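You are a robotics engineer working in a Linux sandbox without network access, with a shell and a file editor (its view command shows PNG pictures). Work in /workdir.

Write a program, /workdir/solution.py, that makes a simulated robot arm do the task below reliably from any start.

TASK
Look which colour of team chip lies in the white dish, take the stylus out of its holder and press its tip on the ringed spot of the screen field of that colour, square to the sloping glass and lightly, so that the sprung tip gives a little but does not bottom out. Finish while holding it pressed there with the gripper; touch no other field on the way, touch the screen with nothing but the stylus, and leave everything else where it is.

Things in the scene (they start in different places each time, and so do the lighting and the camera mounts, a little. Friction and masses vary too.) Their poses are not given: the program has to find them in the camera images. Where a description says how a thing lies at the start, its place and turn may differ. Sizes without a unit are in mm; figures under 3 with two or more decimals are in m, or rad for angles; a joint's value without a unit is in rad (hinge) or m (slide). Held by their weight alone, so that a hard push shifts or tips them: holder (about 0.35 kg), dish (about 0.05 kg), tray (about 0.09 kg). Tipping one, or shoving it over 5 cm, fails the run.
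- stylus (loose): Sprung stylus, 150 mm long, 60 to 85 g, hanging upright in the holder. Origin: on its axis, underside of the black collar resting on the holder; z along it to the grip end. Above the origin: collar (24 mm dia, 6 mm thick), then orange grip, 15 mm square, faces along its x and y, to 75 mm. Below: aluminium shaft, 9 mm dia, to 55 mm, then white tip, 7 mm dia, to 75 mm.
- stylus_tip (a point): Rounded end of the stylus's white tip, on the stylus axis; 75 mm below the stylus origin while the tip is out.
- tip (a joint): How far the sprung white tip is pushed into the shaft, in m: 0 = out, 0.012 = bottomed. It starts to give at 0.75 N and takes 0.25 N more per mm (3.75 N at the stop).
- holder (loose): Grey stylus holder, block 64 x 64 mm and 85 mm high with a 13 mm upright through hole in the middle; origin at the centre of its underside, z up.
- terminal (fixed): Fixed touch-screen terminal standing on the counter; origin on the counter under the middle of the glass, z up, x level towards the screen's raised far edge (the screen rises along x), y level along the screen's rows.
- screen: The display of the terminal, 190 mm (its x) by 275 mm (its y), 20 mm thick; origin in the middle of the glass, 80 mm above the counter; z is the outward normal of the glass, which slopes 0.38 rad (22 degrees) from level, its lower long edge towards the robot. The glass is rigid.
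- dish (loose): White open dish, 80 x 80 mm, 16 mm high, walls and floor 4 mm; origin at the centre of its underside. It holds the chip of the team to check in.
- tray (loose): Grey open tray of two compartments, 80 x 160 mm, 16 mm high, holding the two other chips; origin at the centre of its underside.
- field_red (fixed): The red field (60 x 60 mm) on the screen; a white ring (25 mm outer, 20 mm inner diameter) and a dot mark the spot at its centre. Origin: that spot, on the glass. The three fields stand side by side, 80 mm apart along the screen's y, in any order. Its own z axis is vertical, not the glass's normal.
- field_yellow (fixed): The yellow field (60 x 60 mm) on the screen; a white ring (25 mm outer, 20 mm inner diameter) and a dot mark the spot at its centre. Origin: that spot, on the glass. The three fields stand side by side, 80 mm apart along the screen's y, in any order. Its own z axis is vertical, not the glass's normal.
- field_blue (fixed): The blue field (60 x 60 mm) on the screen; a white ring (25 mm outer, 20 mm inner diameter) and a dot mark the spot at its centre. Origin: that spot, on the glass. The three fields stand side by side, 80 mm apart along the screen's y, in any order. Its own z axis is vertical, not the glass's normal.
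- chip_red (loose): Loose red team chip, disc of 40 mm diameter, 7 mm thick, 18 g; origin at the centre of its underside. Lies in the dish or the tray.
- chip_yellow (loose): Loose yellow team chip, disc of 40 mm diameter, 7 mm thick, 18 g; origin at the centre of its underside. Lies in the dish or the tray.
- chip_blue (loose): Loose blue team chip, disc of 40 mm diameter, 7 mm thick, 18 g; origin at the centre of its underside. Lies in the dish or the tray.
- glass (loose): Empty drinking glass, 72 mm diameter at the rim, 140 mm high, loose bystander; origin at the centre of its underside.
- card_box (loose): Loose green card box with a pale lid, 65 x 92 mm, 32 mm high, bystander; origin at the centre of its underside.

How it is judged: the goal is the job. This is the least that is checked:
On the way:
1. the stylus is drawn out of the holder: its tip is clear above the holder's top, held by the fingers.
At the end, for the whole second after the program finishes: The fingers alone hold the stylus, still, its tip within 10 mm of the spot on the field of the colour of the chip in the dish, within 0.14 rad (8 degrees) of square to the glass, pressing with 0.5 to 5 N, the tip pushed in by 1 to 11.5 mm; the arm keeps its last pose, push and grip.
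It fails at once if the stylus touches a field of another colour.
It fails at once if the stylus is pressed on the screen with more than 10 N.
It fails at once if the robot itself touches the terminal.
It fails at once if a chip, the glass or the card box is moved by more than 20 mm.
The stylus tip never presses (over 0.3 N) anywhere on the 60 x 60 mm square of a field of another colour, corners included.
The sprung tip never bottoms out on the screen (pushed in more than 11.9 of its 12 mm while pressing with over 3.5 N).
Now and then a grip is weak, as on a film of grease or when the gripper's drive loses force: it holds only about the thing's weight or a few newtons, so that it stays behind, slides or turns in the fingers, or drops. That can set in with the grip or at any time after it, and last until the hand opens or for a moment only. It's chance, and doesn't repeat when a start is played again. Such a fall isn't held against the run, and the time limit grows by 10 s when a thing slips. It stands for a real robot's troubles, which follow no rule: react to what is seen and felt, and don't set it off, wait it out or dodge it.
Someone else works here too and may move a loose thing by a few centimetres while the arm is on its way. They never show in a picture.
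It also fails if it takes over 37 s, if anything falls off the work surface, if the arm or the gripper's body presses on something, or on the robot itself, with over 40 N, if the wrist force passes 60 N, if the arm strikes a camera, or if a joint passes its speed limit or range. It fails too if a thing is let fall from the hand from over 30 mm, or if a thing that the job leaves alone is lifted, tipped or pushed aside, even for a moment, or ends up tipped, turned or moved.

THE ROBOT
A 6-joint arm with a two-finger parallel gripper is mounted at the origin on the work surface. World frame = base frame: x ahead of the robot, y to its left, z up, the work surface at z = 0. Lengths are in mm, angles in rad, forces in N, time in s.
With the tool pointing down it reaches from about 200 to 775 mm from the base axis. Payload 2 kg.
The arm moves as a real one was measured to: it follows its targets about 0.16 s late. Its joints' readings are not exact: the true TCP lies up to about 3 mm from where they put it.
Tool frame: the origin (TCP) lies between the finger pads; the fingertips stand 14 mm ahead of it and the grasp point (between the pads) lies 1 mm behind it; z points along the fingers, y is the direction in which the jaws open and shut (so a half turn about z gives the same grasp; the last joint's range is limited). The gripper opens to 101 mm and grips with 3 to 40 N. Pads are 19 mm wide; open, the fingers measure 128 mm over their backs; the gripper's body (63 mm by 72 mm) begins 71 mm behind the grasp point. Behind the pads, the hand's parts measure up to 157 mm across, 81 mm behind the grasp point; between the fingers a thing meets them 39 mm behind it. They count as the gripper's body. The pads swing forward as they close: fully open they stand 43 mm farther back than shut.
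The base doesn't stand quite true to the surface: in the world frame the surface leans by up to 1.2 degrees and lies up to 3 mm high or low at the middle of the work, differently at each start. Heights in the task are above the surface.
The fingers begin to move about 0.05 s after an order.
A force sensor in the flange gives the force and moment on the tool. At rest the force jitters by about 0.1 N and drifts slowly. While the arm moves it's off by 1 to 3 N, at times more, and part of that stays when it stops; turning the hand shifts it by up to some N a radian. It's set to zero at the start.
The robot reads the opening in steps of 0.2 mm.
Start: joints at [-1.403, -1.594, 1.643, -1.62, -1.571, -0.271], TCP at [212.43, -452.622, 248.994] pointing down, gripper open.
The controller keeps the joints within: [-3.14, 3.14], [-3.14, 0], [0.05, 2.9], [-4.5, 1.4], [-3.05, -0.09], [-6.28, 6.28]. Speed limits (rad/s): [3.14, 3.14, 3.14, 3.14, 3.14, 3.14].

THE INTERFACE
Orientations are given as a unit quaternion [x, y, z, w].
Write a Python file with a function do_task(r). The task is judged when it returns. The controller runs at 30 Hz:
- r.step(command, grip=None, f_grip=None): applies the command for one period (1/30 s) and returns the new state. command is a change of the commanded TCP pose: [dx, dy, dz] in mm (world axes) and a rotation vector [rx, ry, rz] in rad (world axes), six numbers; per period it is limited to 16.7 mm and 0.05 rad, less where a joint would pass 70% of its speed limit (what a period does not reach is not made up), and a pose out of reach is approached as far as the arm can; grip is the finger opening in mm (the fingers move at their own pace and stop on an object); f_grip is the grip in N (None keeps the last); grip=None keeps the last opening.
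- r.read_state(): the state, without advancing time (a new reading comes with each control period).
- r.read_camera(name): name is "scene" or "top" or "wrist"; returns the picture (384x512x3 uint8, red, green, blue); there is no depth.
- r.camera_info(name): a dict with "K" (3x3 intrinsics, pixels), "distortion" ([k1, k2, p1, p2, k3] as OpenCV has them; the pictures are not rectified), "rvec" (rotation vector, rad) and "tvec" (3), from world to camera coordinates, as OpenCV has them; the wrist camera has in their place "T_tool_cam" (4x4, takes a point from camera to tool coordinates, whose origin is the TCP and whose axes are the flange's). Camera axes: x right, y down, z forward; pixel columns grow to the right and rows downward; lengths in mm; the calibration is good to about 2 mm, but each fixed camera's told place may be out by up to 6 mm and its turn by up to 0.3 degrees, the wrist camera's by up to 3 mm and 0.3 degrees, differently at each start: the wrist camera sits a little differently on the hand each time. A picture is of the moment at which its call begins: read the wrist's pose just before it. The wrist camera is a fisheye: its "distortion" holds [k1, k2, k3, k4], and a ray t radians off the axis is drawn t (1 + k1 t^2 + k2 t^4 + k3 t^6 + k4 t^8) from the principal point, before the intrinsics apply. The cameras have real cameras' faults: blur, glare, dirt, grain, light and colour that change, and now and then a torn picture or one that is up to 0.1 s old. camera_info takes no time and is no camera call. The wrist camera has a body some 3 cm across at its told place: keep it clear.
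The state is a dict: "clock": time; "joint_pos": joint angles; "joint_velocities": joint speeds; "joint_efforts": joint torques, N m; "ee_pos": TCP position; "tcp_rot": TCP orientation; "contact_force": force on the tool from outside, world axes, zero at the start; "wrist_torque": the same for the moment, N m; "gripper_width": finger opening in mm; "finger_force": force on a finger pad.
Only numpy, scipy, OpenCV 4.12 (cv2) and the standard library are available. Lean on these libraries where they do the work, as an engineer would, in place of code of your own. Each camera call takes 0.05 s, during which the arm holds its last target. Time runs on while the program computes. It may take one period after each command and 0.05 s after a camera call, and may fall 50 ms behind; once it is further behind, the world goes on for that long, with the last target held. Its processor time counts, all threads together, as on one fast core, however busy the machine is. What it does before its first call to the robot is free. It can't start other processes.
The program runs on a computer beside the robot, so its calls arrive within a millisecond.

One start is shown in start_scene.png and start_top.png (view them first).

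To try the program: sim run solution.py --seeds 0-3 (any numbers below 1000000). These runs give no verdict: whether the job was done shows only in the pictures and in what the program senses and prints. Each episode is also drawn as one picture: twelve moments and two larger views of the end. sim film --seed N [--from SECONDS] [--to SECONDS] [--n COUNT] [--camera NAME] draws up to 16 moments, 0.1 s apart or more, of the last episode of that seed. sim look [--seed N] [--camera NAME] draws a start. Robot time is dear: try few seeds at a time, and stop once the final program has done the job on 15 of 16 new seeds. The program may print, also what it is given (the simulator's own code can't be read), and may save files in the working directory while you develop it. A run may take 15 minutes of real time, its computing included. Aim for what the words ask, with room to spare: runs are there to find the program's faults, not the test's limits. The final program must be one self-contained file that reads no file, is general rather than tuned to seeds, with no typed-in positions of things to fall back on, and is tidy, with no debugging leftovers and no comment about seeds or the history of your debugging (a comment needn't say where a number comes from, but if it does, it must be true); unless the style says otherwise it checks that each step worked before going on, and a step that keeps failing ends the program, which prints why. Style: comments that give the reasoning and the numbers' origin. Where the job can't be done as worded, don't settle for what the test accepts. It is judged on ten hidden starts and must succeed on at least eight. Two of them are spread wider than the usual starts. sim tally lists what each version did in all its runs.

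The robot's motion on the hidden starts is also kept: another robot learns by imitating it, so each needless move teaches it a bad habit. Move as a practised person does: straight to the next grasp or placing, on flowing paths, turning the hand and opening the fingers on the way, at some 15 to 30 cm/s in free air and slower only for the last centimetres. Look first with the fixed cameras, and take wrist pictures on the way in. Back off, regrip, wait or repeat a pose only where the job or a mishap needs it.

View /workdir/start_scene.png

View /workdir/start_top.png

```bash
cd /workdir; ls -la; sim --help; sim run --help; sim look --help; sim film --help; nproc; python3 -c "import cv2,scipy,sys;print(cv2.__version__,scipy.__version__,sys.version)"; pip list 2>/dev/null
```

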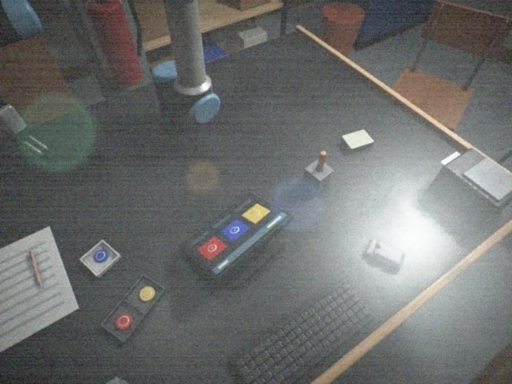

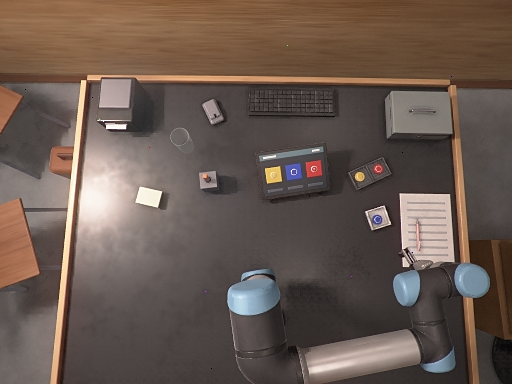

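```text
total 552
drwxr-xr-x  3 agent agent   4096 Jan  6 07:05 .
drwxr-xr-x 23 root  root    4096 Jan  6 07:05 ..
drwxr-xr-x  2 agent agent   4096 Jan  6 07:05 pics
-rw-r--r--  1 agent agent 305272 Jan  1  1970 start_scene.png
-rw-r--r--  1 agent agent 242699 Jan  1  1970 start_top.png
usage: sim [-h] {run,look,film,tally} ...

positional arguments:
  {run,look,film,tally}

options:
  -h, --help            show this help message and exit
usage: sim run [-h] [--seeds SEEDS] [--film] program

positional arguments:
  program

options:
  -h, --help     show this help message and exit
  --seeds SEEDS
  --film
usage: sim look [-h] [--seed SEED] [--camera CAMERA]

options:
  -h, --help       show this help message and exit
  --seed SEED
  --camera CAMERA
usage: sim film [-h] [--seed SEED] [--from START] [--to STOP] [--n N]
                [--camera CAMERA]

options:
  -h, --help       show this help message and exit
  --seed SEED
  --from START
  --to STOP
  --n N
  --camera CAMERA
4
4.12.0 1.16.1 3.13.15 (main, Aug  5 2026, 12:25:43) [GCC 15.3.0]
```

```bash
cd /workdir; for s in 0 1; do sim look --seed $s; sim look --seed $s --camera wrist; done; ls pics
mkdir -p d
cat > probe.py <<'E'
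import numpy as np, cv2, pickle, time
def do_task(r):
    s=r.read_state(); print(s)
    D={'s':s}
    for n in ('top','scene','wrist'):
        D[n+'_i']=r.camera_info(n); print(n,D[n+'_i'])
        D[n]=[r.read_camera(n) for _ in range(3)]
    print([a for a in dir(r)])
    import glob
    k=len(glob.glob('/workdir/d/start*.pkl'))
    pickle.dump(D,open('/workdir/d/start%03d.pkl'%k,'wb'))
E
time sim run probe.py --seeds 0; ls d pics
```

```text
picture: /workdir/pics/look_1.png
picture: /workdir/pics/look_2.png
picture: /workdir/pics/look_3.png
picture: /workdir/pics/look_4.png
look_1.png
look_2.png
look_3.png
look_4.png
seed 0: ran (1.75 s)
  peaks (forces smoothed over 0.04 s; joint_speed as a share of its limit): {'wrist_N': 0.02, 'joint_speed': 0.0}
  printed:
    {'clock': 0.0, 'joint_pos': array([-1.403304, -1.5939  ,  1.643412, -1.6203  , -1.5708  , -0.27132 ]), 'joint_velocities': array([ 0.00106221, -0.00064894, -0.00193071, -0.00094261, -0.00171134,
           -0.00016282]), 'joint_efforts': array([-1.95010819e-01, -2.10218304e+01, -2.25443618e+01, -2.42589327e+00,
            8.67908049e-05,  3.20211827e-03]), 'ee_pos': array([ 212.4277802 , -452.61885406,  248.98796909]), 'tcp_rot': array([ 8.44057052e-01, -5.36253384e-01, -4.15154983e-06, -1.86322872e-06]), 'contact_force': array([0., 0., 0.]), 'wrist_torque': array([-8.64900026e-05, -1.21694197e-03,  7.36140852e-04]), 'finger_force': 0.0, 'gripper_width': 100.78799999999998}
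    top {'K': array([[345.12      ,   0.        , 263.21733333],
           [  0.        , 344.74666667, 191.98      ],
           [  0.        ,   0.        ,   1.        ]]), 'distortion': array([-5.457e-02,  6.415e-02,  2.800e-04, -1.000e-05, -2.073e-02]), 'rvec': array([ 2.12576169, -2.14303324,  0.16025503]), 'tvec': array([  10.53000986,  518.01976623, 1301.63816954])}
    scene {'K': array([[340.928,   0.   , 255.5  ],
           [  0.   , 340.928, 191.5  ],
           [  0.   ,   0.   ,   1.   ]]), 'distortion': array([-0.05,  0.06,  0.  ,  0.  ,  0.  ]), 'rvec': array([ 2.28601381,  1.15921303, -0.35581772]), 'tvec': array([-313.69099284, -275.27038053, 1333.68297848])}
    wrist {'K': array([[197.9424,   0.    , 254.5112],
           [  0.    , 197.9968, 192.7416],
           [  0.    ,   0.    ,   1.    ]]), 'distortion': array([-2.369e-02,  2.620e-03, -2.030e-03,  9.000e-05]), 'T_tool_cam': array([[-5.98401128e-04, -9.11223841e-01, -4.11911099e-01,
             9.46518851e+01],
           [ 9.99999754e-01, -6.96499361e-04,  8.80428876e-05,
            -1.46916358e+01],
           [-3.67122595e-04, -4.11910945e-01,  9.11224033e-01,
            -1.60094287e+02],
           [ 0.00000000e+00,  0.00000000e+00,  0.00000000e+00,
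             1.00000000e+00]])}
    ['Unreachable', '__class__', '__delattr__', '__dict__', '__dir__', '__doc__', '__eq__', '__format__', '__ge__', '__getattribute__', '__getstate__', '__gt__', '__hash__', '__init__', '__init_subclass__', '__le__', '__lt__', '__module__', '__ne__', '__new__', '__reduce__', '__reduce_ex__', '__repr__', '__setattr__', '__sizeof__', '__str__', '__subclasshook__', '__weakref__', 'camera_info', 'read_camera', 'read_state', 'step']
1 run
d:
start000.pkl

pics:
look_1.png
look_2.png
look_3.png
look_4.png

real	0m4.103s
user	0m0.028s
sys	0m0.004s
```

```bash
cd /workdir; sim run probe.py --seeds 1-11 | grep -E "^seed|ee_pos"; cat > m.py <<'E'
import pickle,cv2,numpy as np,glob
Ds=[pickle.load(open(f,'rb')) for f in sorted(glob.glob('d/start*.pkl'))]
for n in ('top','scene','wrist'):
    ims=[d[n][0][...,::-1] for d in Ds]
    cv2.imwrite(f'd/m_{n}.png',np.vstack([np.hstack(ims[i:i+4]) for i in range(0,12,4)]))
for d in Ds:
    for n in ('top','scene'):
        R=cv2.Rodrigues(d[n+'_i']['rvec'])[0]; print(n,(-R.T@d[n+'_i']['tvec']).round(), R[2].round(2),end=' ')
    print(d['wrist_i']['T_tool_cam'][:3,3].round(1))
E
python3 m.py
```

View /workdir/d/m_top.png

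View /workdir/d/m_scene.png

View /workdir/d/m_wrist.png

```text
seed 1: ran (1.75 s)
            3.97467973e-02,  7.40305109e-03]), 'ee_pos': array([ 212.43452883, -452.62409501,  248.99506736]), 'tcp_rot': array([ 8.44053835e-01, -5.36258449e-01,  3.88212124e-06,  7.05085691e-06]), 'contact_force': array([0., 0., 0.]), 'wrist_torque': array([0.01410505, 0.00940282, 0.00531494]), 'finger_force': 0.0, 'gripper_width': 100.78799999999998}
seed 2: ran (1.75 s)
           -6.63511240e-03, -5.72194040e-03]), 'ee_pos': array([ 212.43503474, -452.61541229,  248.98218874]), 'tcp_rot': array([ 8.44053835e-01, -5.36258449e-01, -1.26254688e-05, -2.30315563e-06]), 'contact_force': array([0., 0., 0.]), 'wrist_torque': array([-0.00021653,  0.00204916,  0.00154525]), 'finger_force': 0.0, 'gripper_width': 100.78799999999998}
seed 3: ran (1.75 s)
           -2.83659683e-02, -1.14637787e-03]), 'ee_pos': array([ 212.44145024, -452.61903631,  248.99386738]), 'tcp_rot': array([ 8.44053835e-01, -5.36258449e-01,  8.77927983e-06, -5.43985315e-06]), 'contact_force': array([0., 0., 0.]), 'wrist_torque': array([-0.01110412,  0.00173921,  0.00846495]), 'finger_force': 0.0, 'gripper_width': 100.78799999999998}
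seed 4: ran (1.75 s)
            1.70961665e-02, -4.41091280e-03]), 'ee_pos': array([ 212.43274443, -452.61354193,  248.9809888 ]), 'tcp_rot': array([ 8.44053835e-01, -5.36258449e-01, -1.21852880e-05, -1.07771649e-05]), 'contact_force': array([0., 0., 0.]), 'wrist_torque': array([ 0.00196979, -0.00368415,  0.01724003]), 'finger_force': 0.0, 'gripper_width': 100.78799999999998}
seed 5: ran (1.75 s)
           -1.00484246e-02,  3.73061133e-03]), 'ee_pos': array([ 212.43830914, -452.6234558 ,  248.99506736]), 'tcp_rot': array([ 8.44060270e-01, -5.36248320e-01,  8.33909028e-06,  3.03410468e-06]), 'contact_force': array([0., 0., 0.]), 'wrist_torque': array([-0.01659165, -0.00583546, -0.0014155 ]), 'finger_force': 0.0, 'gripper_width': 100.78799999999998}
seed 6: ran (1.75 s)
            3.39547944e-02,  3.56333346e-03]), 'ee_pos': array([ 212.41907433, -452.6250346 ,  248.99964778]), 'tcp_rot': array([ 8.44044182e-01, -5.36273642e-01, -5.74950616e-07,  1.10677058e-05]), 'contact_force': array([0., 0., 0.]), 'wrist_torque': array([ 0.00205216, -0.01110339,  0.0076562 ]), 'finger_force': 0.0, 'gripper_width': 100.78799999999998}
seed 7: ran (1.75 s)
           -2.33279882e-02, -1.10809455e-02]), 'ee_pos': array([ 212.43368883, -452.6308028 ,  248.99048692]), 'tcp_rot': array([ 8.44053835e-01, -5.36258449e-01,  8.33909028e-06,  3.03410468e-06]), 'contact_force': array([0., 0., 0.]), 'wrist_torque': array([ 0.01308451, -0.00456071, -0.01208098]), 'finger_force': 0.0, 'gripper_width': 100.78799999999998}
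seed 8: ran (1.75 s)
            7.68793730e-03, -2.76784688e-03]), 'ee_pos': array([ 212.43770873, -452.61990498,  248.99856557]), 'tcp_rot': array([ 8.44050617e-01, -5.36263513e-01,  4.32226585e-06, -1.42302678e-06]), 'contact_force': array([0., 0., 0.]), 'wrist_torque': array([-0.01243843,  0.00435621,  0.00264138]), 'finger_force': 0.0, 'gripper_width': 100.78799999999998}
seed 9: ran (1.75 s)
            2.04383955e-02,  1.04401318e-02]), 'ee_pos': array([ 212.43273407, -452.601807  ,  248.98545143]), 'tcp_rot': array([ 8.44057052e-01, -5.36253384e-01, -1.66423340e-05, -6.76021273e-06]), 'contact_force': array([0., 0., 0.]), 'wrist_torque': array([ 0.00268998, -0.00666585, -0.00630727]), 'finger_force': 0.0, 'gripper_width': 100.78799999999998}
seed 10: ran (1.75 s)
            3.43680210e-02,  3.90607751e-04]), 'ee_pos': array([ 212.43177134, -452.61946185,  248.98688694]), 'tcp_rot': array([ 8.44053835e-01, -5.36258449e-01, -3.71130618e-06, -1.03370563e-05]), 'contact_force': array([0., 0., 0.]), 'wrist_torque': array([-0.01168038,  0.00752038,  0.00641639]), 'finger_force': 0.0, 'gripper_width': 100.78799999999998}
seed 11: ran (1.75 s)
           -4.74048340e-03, -1.67379124e-02]), 'ee_pos': array([ 212.4450579 , -452.62869651,  249.00216582]), 'tcp_rot': array([ 8.44053835e-01, -5.36258448e-01,  1.63729747e-05,  1.19478190e-05]), 'contact_force': array([0., 0., 0.]), 'wrist_torque': array([ 0.00764311, -0.01412628, -0.01261608]), 'finger_force': 0.0, 'gripper_width': 100.78799999999998}
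top [ 305.   -5. 1367.] [ 0.16  0.01 -0.99] scene [ 982. -347.  932.] [-0.46  0.35 -0.82] [  94.7  -14.7 -160.1]
top [ 305.   13. 1395.] [ 0.16  0.01 -0.99] scene [1009. -318.  918.] [-0.5   0.34 -0.8 ] [  94.7  -14.7 -160.1]
top [ 284.   13. 1386.] [ 0.16  0.01 -0.99] scene [ 982. -351.  925.] [-0.45  0.34 -0.82] [  94.7  -14.7 -160.1]
top [ 294.   18. 1390.] [ 0.17 -0.01 -0.99] scene [ 998. -343.  915.] [-0.47  0.34 -0.82] [  94.7  -14.7 -160.1]
top [ 310.   22. 1389.] [ 0.15  0.   -0.99] scene [ 999. -357.  887.] [-0.48  0.38 -0.79] [  94.7  -14.7 -160.1]
top [ 344.    2. 1384.] [ 0.13  0.   -0.99] scene [ 996. -346.  920.] [-0.47  0.36 -0.81] [  94.7  -14.7 -160.1]
top [ 271.  -11. 1369.] [ 0.18  0.03 -0.98] scene [ 967. -368.  894.] [-0.45  0.37 -0.81] [  94.7  -14.7 -160.1]
top [ 329.   32. 1383.] [ 0.14 -0.02 -0.99] scene [1021. -336.  891.] [-0.51  0.34 -0.79] [  94.7  -14.7 -160.1]
top [ 298.    9. 1376.] [ 0.15  0.   -0.99] scene [ 988. -365.  912.] [-0.46  0.37 -0.81] [  94.7  -14.7 -160.1]
top [ 317.   30. 1392.] [ 0.15 -0.01 -0.99] scene [1001. -323.  901.] [-0.48  0.35 -0.8 ] [  94.7  -14.7 -160.1]
top [ 343.    0. 1400.] [ 0.11  0.   -0.99] scene [ 997. -339.  910.] [-0.45  0.36 -0.82] [  94.7  -14.7 -160.1]
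top [ 284.   22. 1392.] [ 0.17  0.01 -0.99] scene [ 969. -314.  921.] [-0.47  0.32 -0.82] [  94.7  -14.7 -160.1]
```

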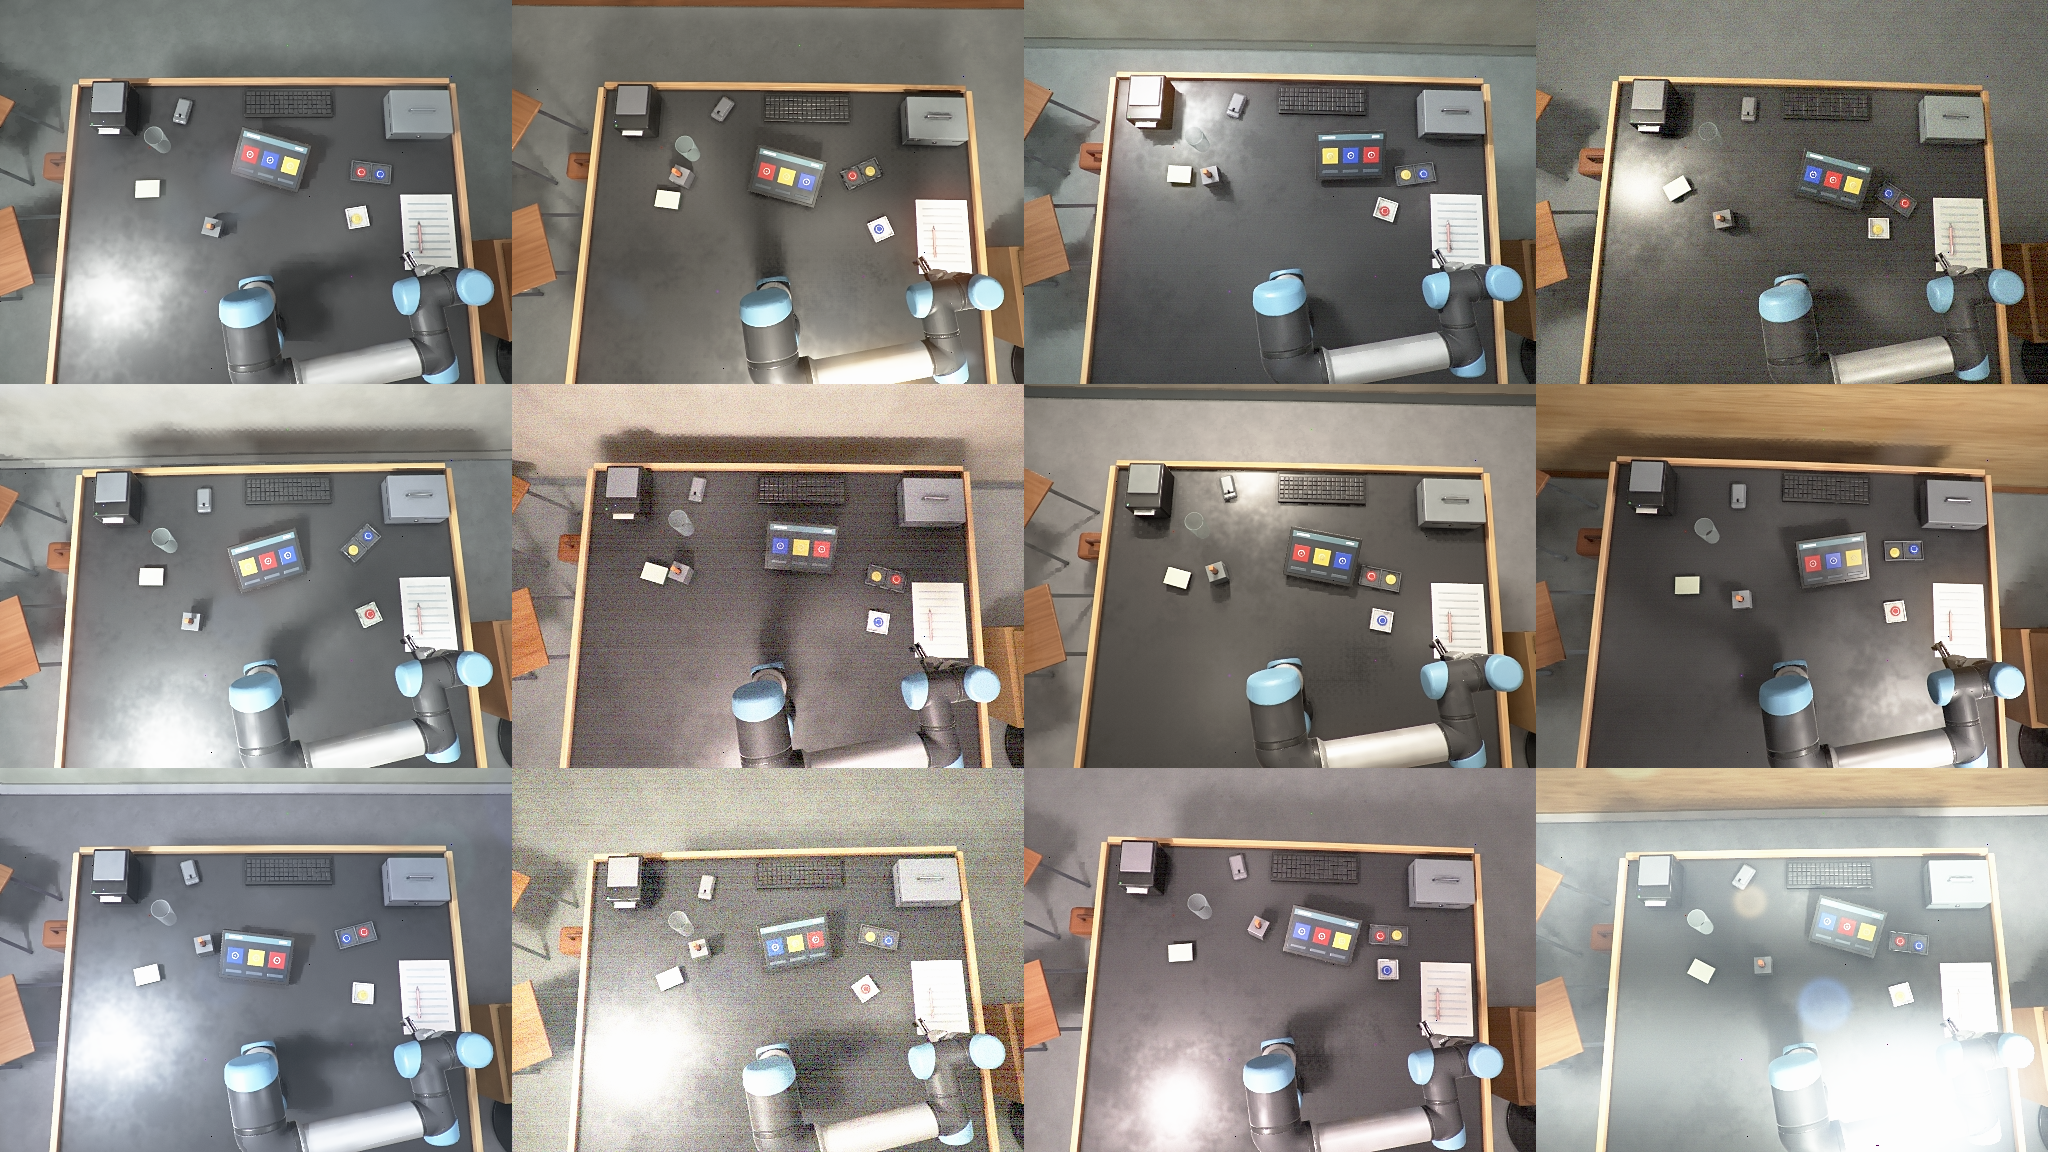

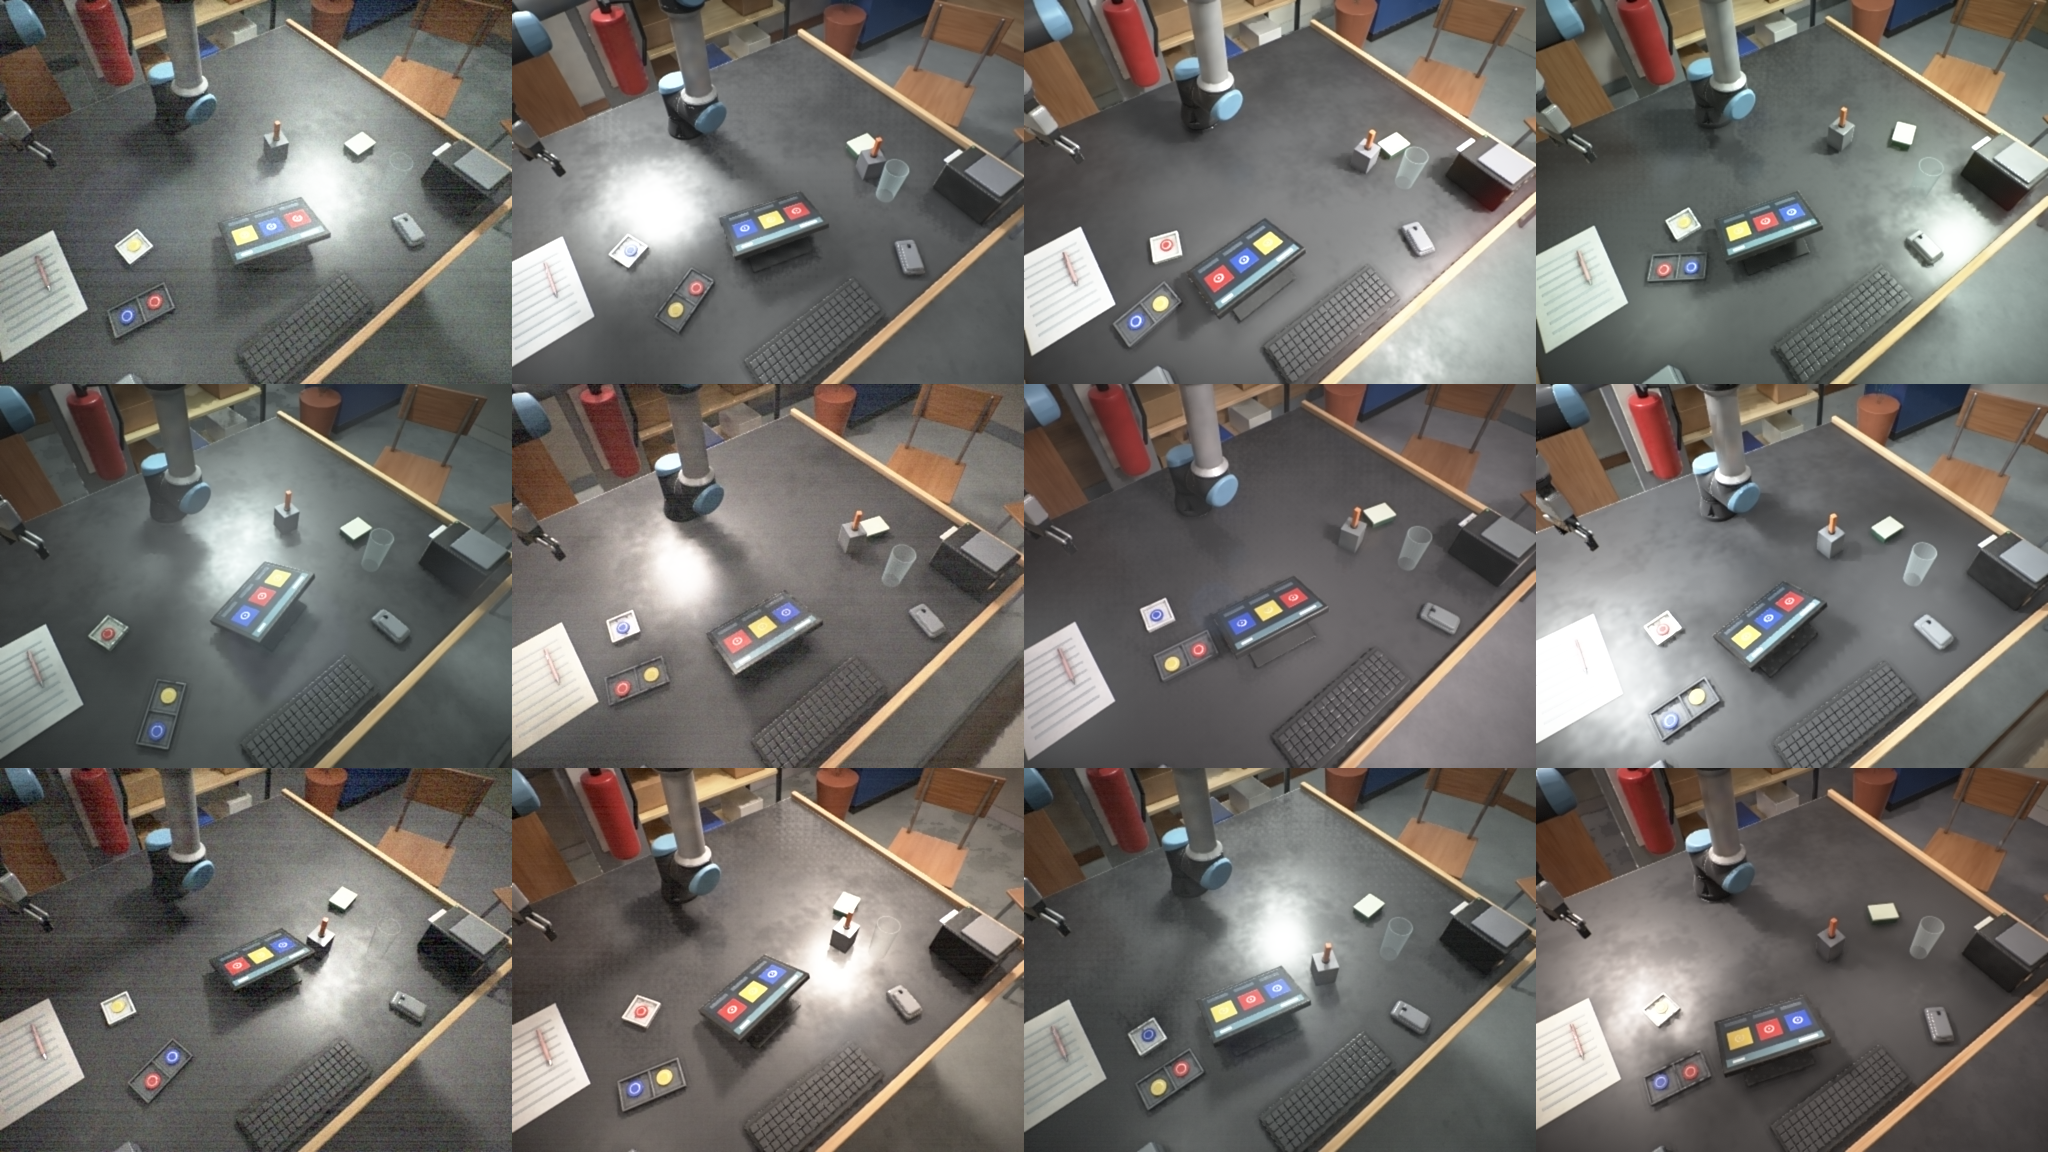

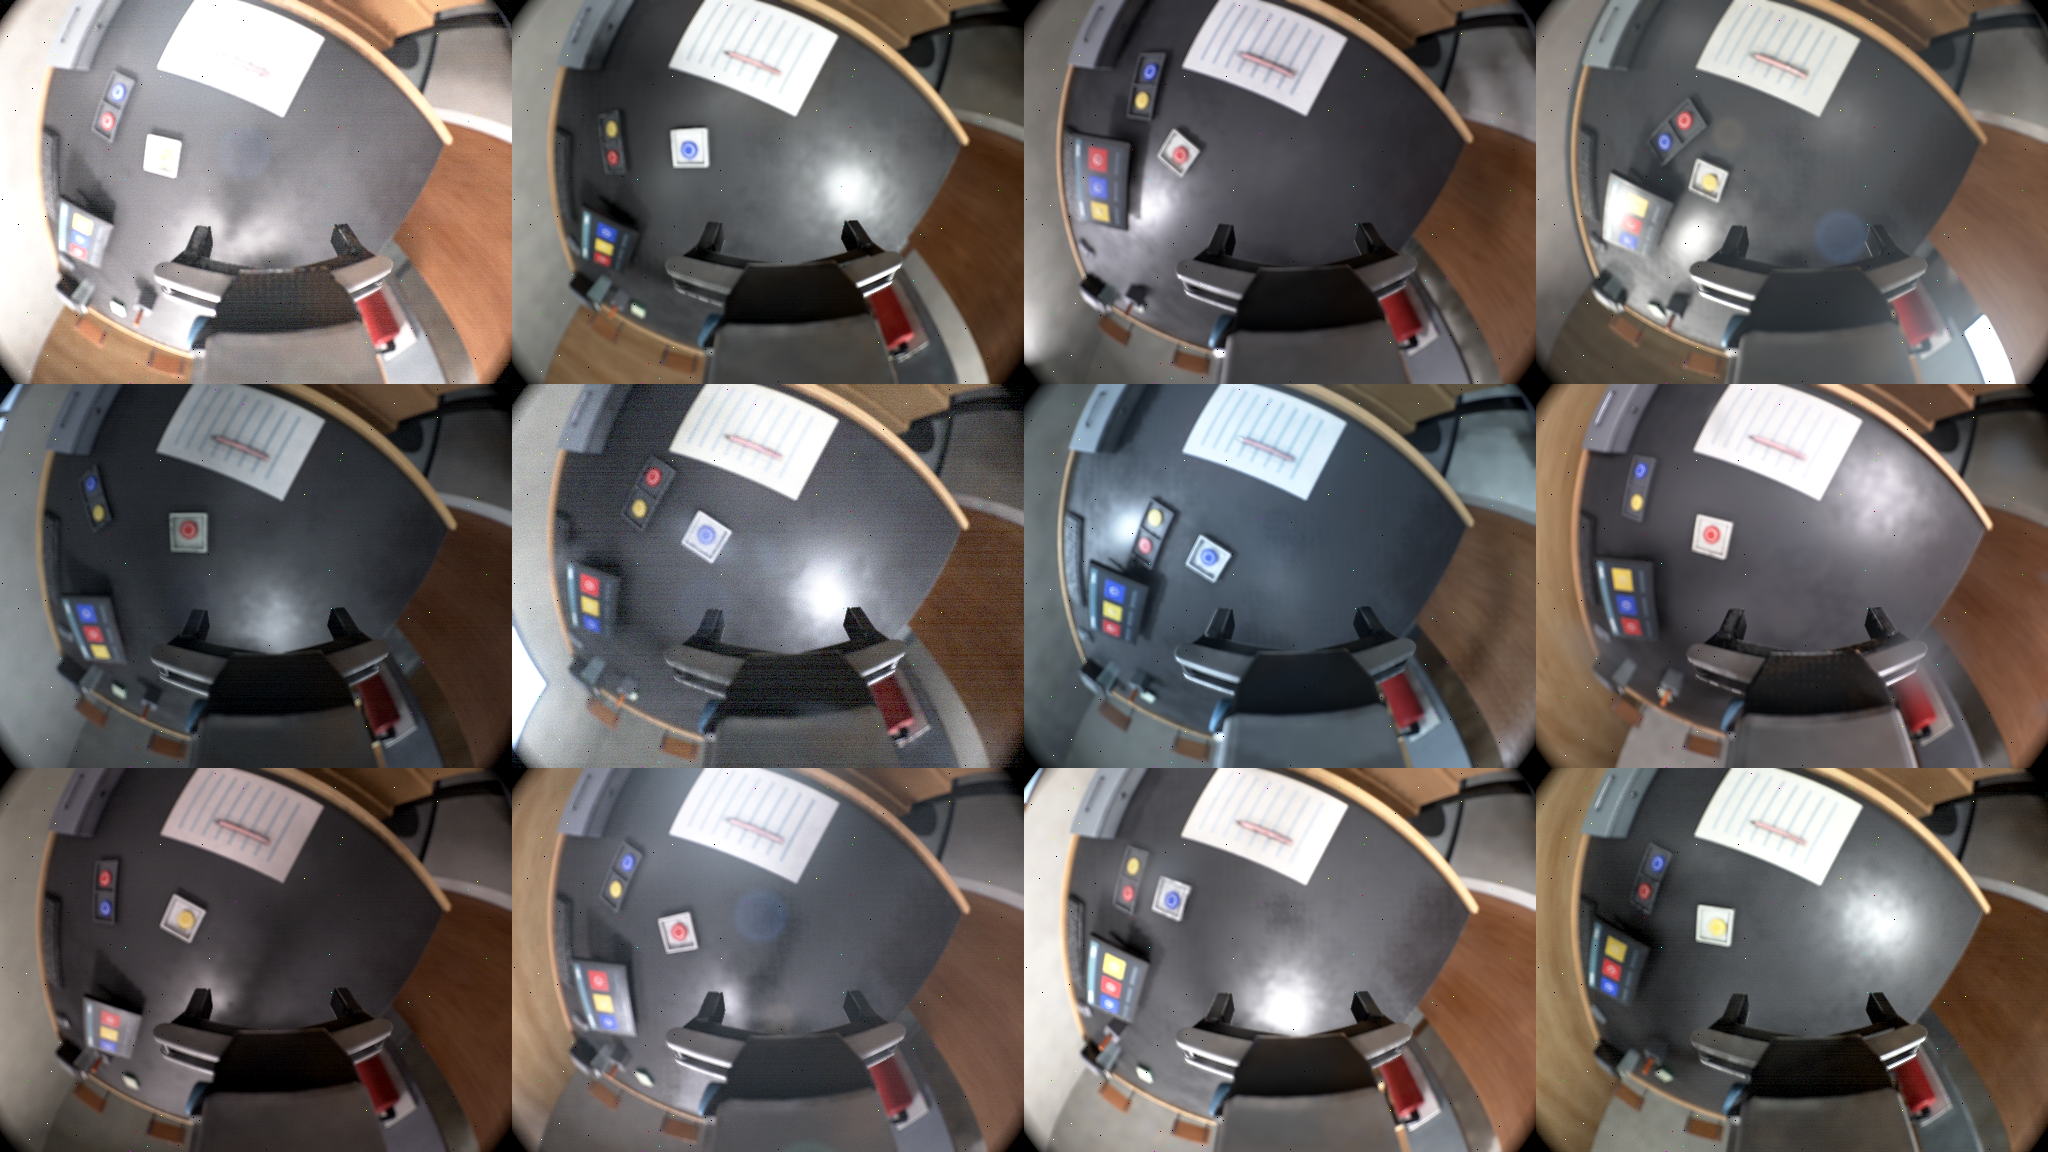

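```bash
cd /workdir; cat > m2.py <<'E'
import pickle,cv2,numpy as np,glob
Ds=[pickle.load(open(f,'rb')) for f in sorted(glob.glob('d/start*.pkl'))]
def ortho(d,n,z,res=1.5):
    xs=np.arange(750,200,-res); ys=np.arange(500,-550,-res)
    X,Y=np.meshgrid(xs,ys,indexing='ij')
    P=np.stack([X,Y,X*0+z],-1).reshape(-1,3)
    i=d[n+'_i']; uv=cv2.projectPoints(P,i['rvec'],i['tvec'],i['K'],i['distortion'])[0].reshape(X.shape+(2,)).astype('f')
    im=np.mean(d[n],0).astype('u1')
    return cv2.remap(im,uv,None,cv2.INTER_CUBIC)[...,::-1]
cv2.imwrite('d/o.png',np.vstack([np.hstack([ortho(Ds[k],n,85) for n in('top','scene')]) for k in (1,8,9,11)]))
E
python3 m2.py
```

View /workdir/d/o.png

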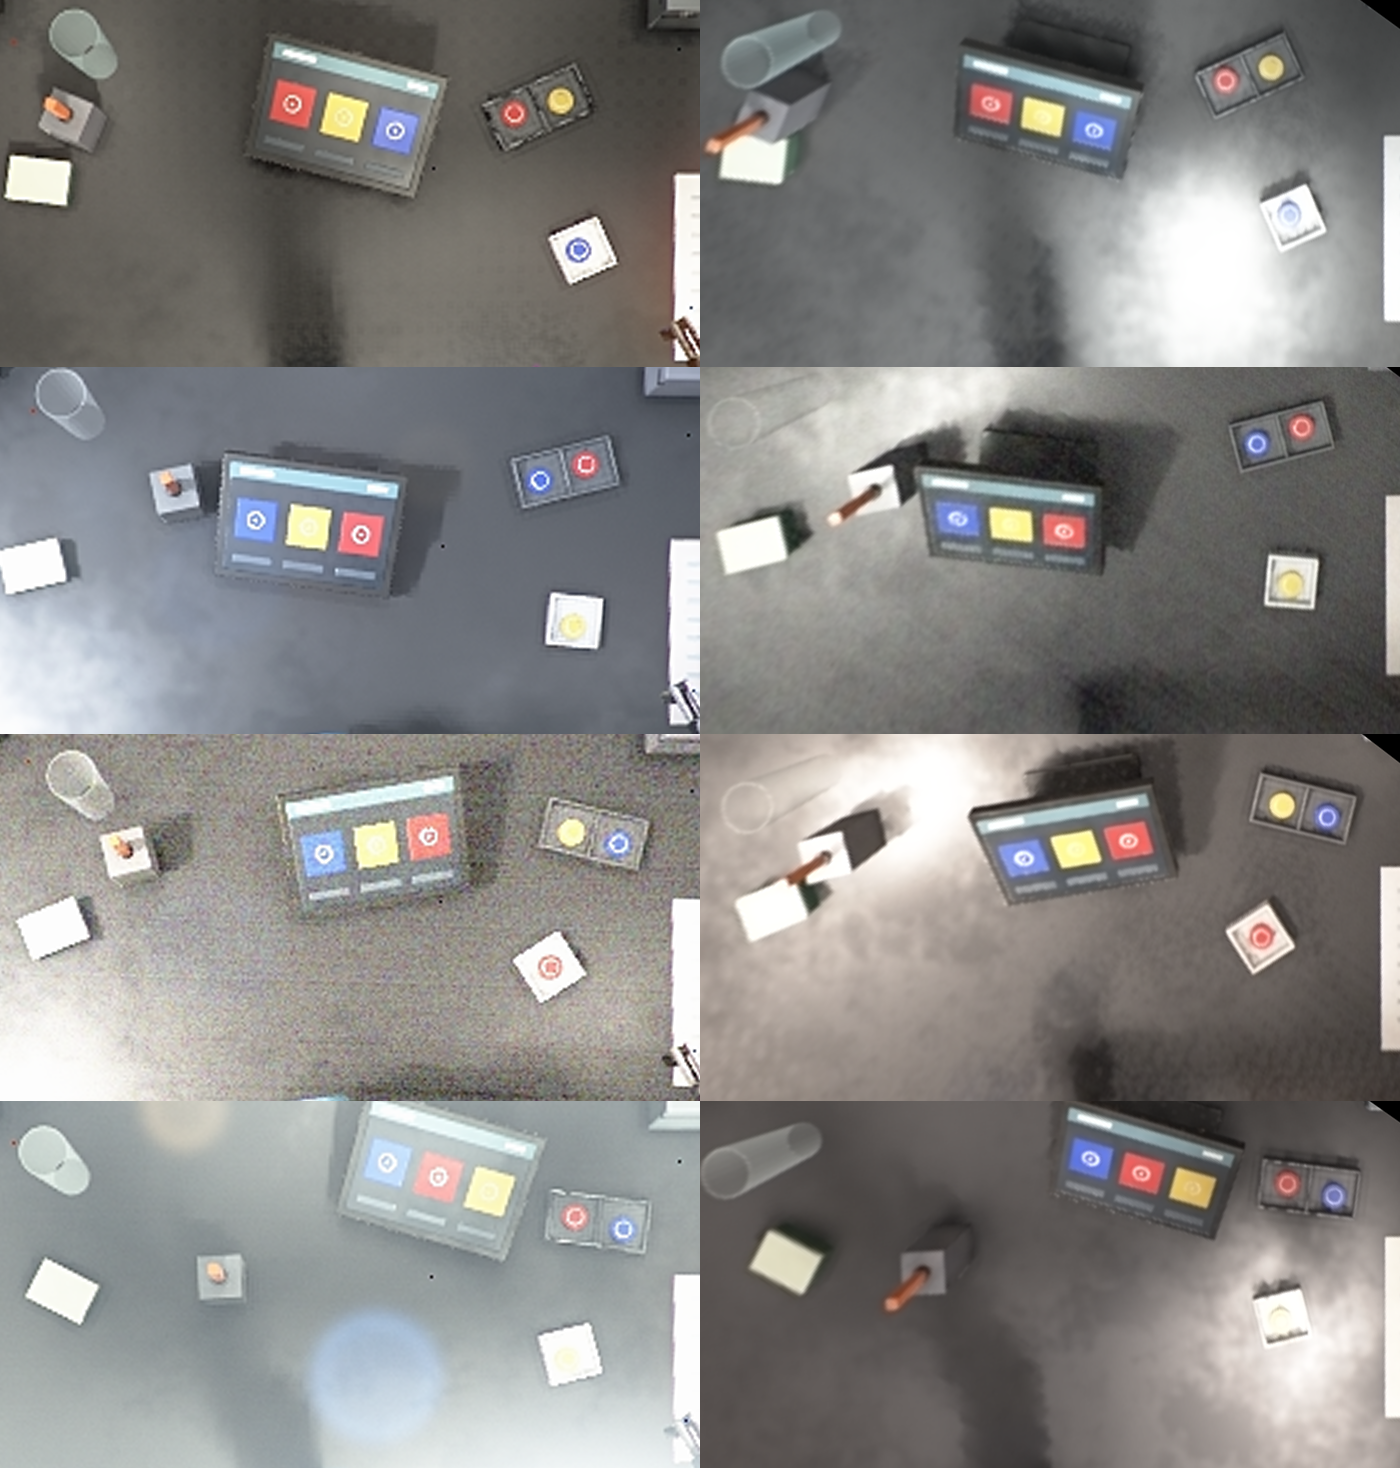

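```bash
cd /workdir; cat > p1.py <<'E'
"""Press the stylus on the screen field whose colour matches the chip in the dish."""
import itertools

import cv2
import numpy as np
from scipy.optimize import least_squares
from scipy.spatial.transform import Rotation

cv2.setNumThreads(1)  # processor time counts for all threads together

# Sizes from the task description (mm, rad).
SLOPE = 0.38
GLASS_HEIGHT = 80.0
FIELD_PITCH = 80.0
FIELD_SIZE = 60.0
HOLDER_HEIGHT = 85.0
CHIP_TOP = 11.0  # 4 mm floor and 7 mm chip
COLOURS = ("red", "yellow", "blue")
UP = np.array([0.0, 0.0, 1.0])

# Hue and its tolerance (degrees), as the cameras draw these paints.
HUES = {"red": (-2, 22), "orange": (22, 20), "yellow": (54, 24), "blue": (228, 30)}


class Failure(Exception):
    """A step that cannot be made to work."""


class View:
    """A picture with the pose and lens of the camera that took it."""

    def __init__(self, image, info, R, t, fisheye):
        self.image, self.R, self.t, self.fisheye = image, R, t, fisheye
        self.K, self.dist = np.asarray(info["K"]), np.asarray(info["distortion"])
        self.centre = -R.T @ t

    @classmethod
    def fixed(cls, image, info):
        return cls(image, info, cv2.Rodrigues(np.asarray(info["rvec"]))[0], np.asarray(info["tvec"]), False)

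    @classmethod
    def wrist(cls, image, info, pos, rot):
        T = np.asarray(info["T_tool_cam"])
        R = (rot @ T[:3, :3]).T
        return cls(image, info, R, -R @ (pos + rot @ T[:3, 3]), True)

    def project(self, points):
        points = np.asarray(points, float)
        cam = points.reshape(-1, 1, 3) @ self.R.T + self.t
        cam[..., 2] = np.maximum(cam[..., 2], 1.0)
        project = cv2.fisheye.projectPoints if self.fisheye else cv2.projectPoints
        pixels = project(cam, np.zeros(3), np.zeros(3), self.K, self.dist)[0]
        return pixels.reshape(points.shape[:-1] + (2,))

    def sample(self, pixels):
        return cv2.remap(self.image, pixels.astype(np.float32), None, cv2.INTER_LINEAR).astype(np.float32)

    def rectify(self, origin, down, right, shape):
        """The picture on a plane: pixel (i, j) shows the point origin + i down + j right."""
        step = 6  # the mapping is smooth, so it is worked out on a coarse grid only
        rows, cols = (-(-n // step) + 2 for n in shape)
        i, j = ((np.arange(n) - 0.5) * step - 0.5 for n in (rows, cols))
        grid = self.project(origin + i[:, None, None] * down + j[None, :, None] * right)
        grid = cv2.resize(grid.astype(np.float32), None, fx=step, fy=step)
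        return self.sample(grid[step:step + shape[0], step:step + shape[1]])


def balanced(image):
    """Take out the light's tint: most of what is in view is the grey counter."""
    pixels = image[::4, ::4].reshape(-1, 3).astype(np.float32)
    pixels = pixels[(pixels.min(1) > 15) & (pixels.max(1) < 235)]
    if len(pixels) < 20:
        return image
    gain = np.median(pixels.mean(1, keepdims=True) / pixels, axis=0)
    # Burnt-out pixels are white whatever the tint.
    weight = np.clip((255 - image.min(-1, keepdims=True)) / 40, 0, 1)
    return (image * (1 + weight * (gain - 1))).astype(np.float32)


def paint(image, *colours):
    """How strongly each pixel shows each colour, in grey levels of chroma."""
    hsv = cv2.cvtColor(image, cv2.COLOR_RGB2HSV)
    chroma = hsv[..., 1] * hsv[..., 2]
    maps = []
    for colour in colours:
        hue, tolerance = HUES[colour]
        off = ((hsv[..., 0] - hue + 180) % 360 - 180) / tolerance
        maps.append(chroma * np.maximum(1 - off * off, 0))
    return maps


# The counter within the arm's reach, as a plan with x down the rows and y along them.
CELL = 3.0
PLAN_CORNER = np.array([60.0, -690.0])
PLAN_SHAPE = (250, 460)
PLAN_XY = PLAN_CORNER + CELL * np.stack(np.indices(PLAN_SHAPE), -1)


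def plan(view, height):
    return view.rectify(np.append(PLAN_CORNER, height), np.array([CELL, 0, 0]), np.array([0, CELL, 0]), PLAN_SHAPE)


def disc(radius):
    n = int(radius / CELL)
    return (np.hypot(*np.mgrid[-n:n + 1, -n:n + 1]) * CELL <= radius).astype(np.float32)


def ring_mean(image, inner, outer):
    kernel = disc(outer)
    if inner:
        hole = disc(inner)
        kernel -= np.pad(hole, (len(kernel) - len(hole)) // 2)
    return cv2.filter2D(image, -1, kernel / kernel.sum())


def blob(image, radius, inner, outer):
    return np.maximum(ring_mean(image, 0, radius) - ring_mean(image, inner, outer), 0)


def spread(score, radius=10):
    """Allow for the cameras' disagreement about where a thing is, keeping the peak's place."""
    return 0.8 * cv2.dilate(score, disc(radius).astype(np.uint8)) + 0.2 * score


def peaks(score, count, apart):
    score = score.copy()
    for _ in range(count):
        at = np.unravel_index(score.argmax(), score.shape)
        yield PLAN_XY[at], float(score[at])
        cv2.circle(score, (int(at[1]), int(at[0])), int(apart / CELL), 0, -1)


class Screen:
    """Pose of the glass and the order of its fields."""

    def __init__(self, centre, yaw, slots):
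        self.centre, self.yaw, self.slots = centre, yaw, slots
        self.axes = Rotation.from_euler("ZY", [yaw, -SLOPE]).as_matrix()
        self.normal = self.axes[:, 2]

    def spot(self, colour):
        return self.centre + self.slots[colour] * FIELD_PITCH * self.axes[:, 1]


def find_screen(views):
    """Three coloured patches in a row, 80 mm apart, on which the fixed cameras agree."""
    maps = [paint(balanced(cv2.GaussianBlur(plan(v, GLASS_HEIGHT), (0, 0), 1)), *COLOURS) for v in views]
    candidates = []
    for k in range(3):
        scores = [np.sqrt(blob(m[k], 27, 42, 54)) for m in maps]
        candidates.append(list(peaks(cv2.GaussianBlur(sum(scores), (0, 0), 2), 4, 50)))
    best, best_score = None, 0
    for trio in itertools.product(*candidates):
        points = np.array([p for p, _ in trio])
        order = np.argsort(points[:, 1])
        a, b, c = points[order]
        error = np.hypot(np.linalg.norm(c - a) - 2 * FIELD_PITCH, np.linalg.norm(a + c - 2 * b))
        score = sum(s for _, s in trio) - 0.3 * error
        if error < 35 and score > best_score:
            slots = {COLOURS[k]: slot - 1 for slot, k in enumerate(order)}
            yaw = np.arctan2(a[0] - c[0], c[1] - a[1])
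            best, best_score = Screen(np.append(points.mean(0), GLASS_HEIGHT), yaw, slots), score
    return best


def off_screen(screen, margin):
    local = (PLAN_XY - screen.centre[:2]) @ Rotation.from_euler("z", screen.yaw).as_matrix()[:2, :2]
    return (np.abs(local[..., 0]) > 88 + margin) | (np.abs(local[..., 1]) > 137 + margin)


def find_stylus(views, screen):
    """The place where every fixed camera sees orange all the way up the grip."""
    total = 1.0
    for view in views:
        layers = []
        for height in HOLDER_HEIGHT + np.array([25, 45, 65]):
            orange, = paint(balanced(cv2.GaussianBlur(plan(view, height), (0, 0), 0.8)), "orange")
            layers.append(blob(orange, 7, 16, 27) + 0.5)
        total = total * spread(np.cbrt(np.prod(layers, axis=0)))
    total = cv2.GaussianBlur(total ** (1 / len(views)), (0, 0), 1.5)
    reach = np.linalg.norm(PLAN_XY, axis=-1)
    total *= off_screen(screen, 0) & (reach > 200) & (reach < 800)
    (xy, score), second = peaks(total, 2, 40)
    DBG.append(('sty',round(score),round(second[1]),second[0]))
    return np.append(xy, HOLDER_HEIGHT) if score > 6 else None


def find_team(views, screen):
    """Colour of the chip in the dish: the chip with white around it, the other two being in the grey tray."""
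    plans = [balanced(cv2.GaussianBlur(plan(v, CHIP_TOP), (0, 0), 0.8)) for v in views]
    maps = [paint(p, *COLOURS) for p in plans]
    free = off_screen(screen, 0)
    surround, places = [], []
    for k in range(3):
        scores = [blob(m[k], 18, 27, 39) for m in maps]
        total = sum(np.sqrt(spread(s)) for s in scores) * free
        (xy, score), second = peaks(cv2.GaussianBlur(total, (0, 0), 1.5), 2, 40)
        near = np.linalg.norm(PLAN_XY - xy, axis=-1) < 14
        levels = []
        for p, s in zip(plans, scores):
            at = PLAN_XY[near][s[near].argmax()]
            distance = np.linalg.norm(PLAN_XY - at, axis=-1)
            levels.append(np.median(p[(distance > 23) & (distance < 34)].min(-1)))
        surround.append(levels); places.append(xy)
        DBG.append((COLOURS[k],xy,round(score),round(second[1]),np.round(levels)))
    return COLOURS[int(np.argmax(np.mean(surround,1)))]
DBG=[]
E
cat > t1.py <<'E'
import pickle,glob,time
from p1 import *
for f in sorted(glob.glob('d/start*.pkl')):
    d=pickle.load(open(f,'rb')); DBG.clear()
    t=time.process_time()
    V=[View.fixed(np.mean(d[n][:2],0,dtype='f'),d[n+'_i']) for n in('top','scene')]
    W=View.wrist(d['wrist'][0],d['wrist_i'],d['s']['ee_pos'],Rotation.from_quat(d['s']['tcp_rot']).as_matrix())
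    sc=find_screen(V); t1=time.process_time()
    st=find_stylus(V,sc);t2=time.process_time(); tm=find_team(V+[W],sc)
    print(f,sc.centre.round(),round(sc.yaw,2),sc.slots,st,tm,np.round([t1-t,t2-t1,time.process_time()-t2],2))
    for x in DBG: print('    ',*x)
E
python3 t1.py
```

```text
d/start000.pkl [631. -20.  80.] -0.29 {'yellow': -1, 'blue': 0, 'red': 1} [378. 198.  85.] yellow [0.1  0.1  0.16]
     sty 36 3 [345. 219.]
     red [ 597. -390.] 24 7 [107. 111. 178.]
     yellow [ 408. -360.] 19 4 [223. 207. 255.]
     blue [ 585. -465.] 21 7 [104. 102. 186.]
d/start001.pkl [574. -13.  80.] -0.25 {'blue': -1, 'yellow': 0, 'red': 1} [576. 402.  85.] blue [0.1  0.1  0.16]
     sty 67 4 [555. 435.]
     red [ 597. -288.] 26 9 [103. 126.  65.]
     yellow [ 618. -360.] 25 9 [ 90. 102.  66.]
     blue [ 381. -390.] 23 7 [244. 249. 233.]
d/start002.pkl [ 641. -209.   80.] 0.06 {'red': -1, 'blue': 0, 'yellow': 1} [552. 336.  85.] red [0.09 0.1  0.17]
     sty 51 7 [138. 687.]
     red [ 435. -357.] 26 10 [210. 235. 191.]
     yellow [ 585. -447.] 27 8 [103. 126.  80.]
     blue [ 588. -516.] 25 7 [108. 110.  72.]
d/start003.pkl [ 563. -120.   80.] -0.24 {'yellow': -1, 'red': 0, 'blue': 1} [405. 300.  85.] yellow [0.1  0.1  0.16]
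     sty 53 5 [369. 318.]
     red [ 483. -423.] 27 10 [ 81. 118.  95.]
     yellow [ 378. -309.] 25 5 [188. 213. 206.]
     blue [ 522. -357.] 25 7 [ 77. 110.  86.]
d/start004.pkl [573.   0.  80.] 0.26 {'blue': -1, 'red': 0, 'yellow': 1} [342. 297.  85.] red [0.09 0.1  0.17]
     sty 32 5 [414. 684.]
     red [ 363. -405.] 24 9 [208. 148. 115.]
     yellow [ 624. -354.] 24 7 [119.  83.  50.]
     blue [ 684. -420.] 23 7 [121.  81.  50.]
d/start005.pkl [632. -90.  80.] -0.07 {'red': -1, 'yellow': 0, 'blue': 1} [531. 372.  85.] blue [0.09 0.09 0.16]
     sty 54 4 [525. 411.]
     red [ 519. -480.] 27 9 [104. 112.  82.]
     yellow [ 531. -402.] 25 8 [103. 111.  83.]
     blue [ 348. -405.] 23 8 [248. 244. 224.]
d/start006.pkl [583. -98.  80.] -0.17 {'blue': -1, 'yellow': 0, 'red': 1} [519. 309.  85.] blue [0.09 0.1  0.17]
     sty 51 5 [498. 342.]
     red [ 528. -303.] 26 10 [111. 108. 128.]
     yellow [ 516. -381.] 23 8 [110. 104. 147.]
     blue [ 351. -345.] 24 8 [225. 216. 214.]
d/start007.pkl [ 579. -126.   80.] 0.15 {'yellow': -1, 'blue': 0, 'red': 1} [420. 219.  85.] red [0.1  0.1  0.16]
     sty 68 5 [423. 678.]
     red [ 393. -387.] 22 7 [227. 252. 219.]
     yellow [ 630. -387.] 24 9 [105. 186. 100.]
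     blue [ 648. -468.] 23 7 [111. 193.  92.]
d/start008.pkl [511.  37.  80.] -0.13 {'red': -1, 'yellow': 0, 'blue': 1} [567. 237.  85.] yellow [0.09 0.1  0.17]
     sty 41 6 [ 360. -543.]
     red [ 624. -408.] 26 10 [124. 103.  55.]
     yellow [ 366. -387.] 25 8 [240. 198. 162.]
     blue [ 597. -336.] 23 8 [131.  99.  56.]
d/start009.pkl [579. -65.  80.] 0.15 {'red': -1, 'yellow': 0, 'blue': 1} [570. 306.  85.] red [0.1  0.09 0.16]
     sty 43 5 [591. 273.]
     red [ 399. -348.] 23 8 [252. 223. 207.]
     yellow [ 612. -381.] 23 8 [161. 115. 109.]
     blue [ 594. -453.] 25 8 [161. 105. 115.]
d/start010.pkl [ 590. -126.   80.] -0.21 {'yellow': -1, 'red': 0, 'blue': 1} [621. 123.  85.] blue [0.09 0.09 0.16]
     sty 38 5 [ 366. -561.]
     red [ 609. -372.] 26 9 [115.  93. 122.]
     yellow [ 615. -444.] 25 6 [107.  85. 117.]
     blue [ 468. -399.] 25 9 [203. 155. 204.]
d/start011.pkl [ 640. -159.   80.] -0.28 {'yellow': -1, 'red': 0, 'blue': 1} [489. 171.  85.] yellow [0.1  0.09 0.16]
     sty 54 6 [408. 687.]
     red [ 594. -387.] 24 8 [149.  95.  57.]
     yellow [ 366. -372.] 14 7 [251. 235. 222.]
     blue [ 573. -462.] 23 9 [159. 104.  75.]
```

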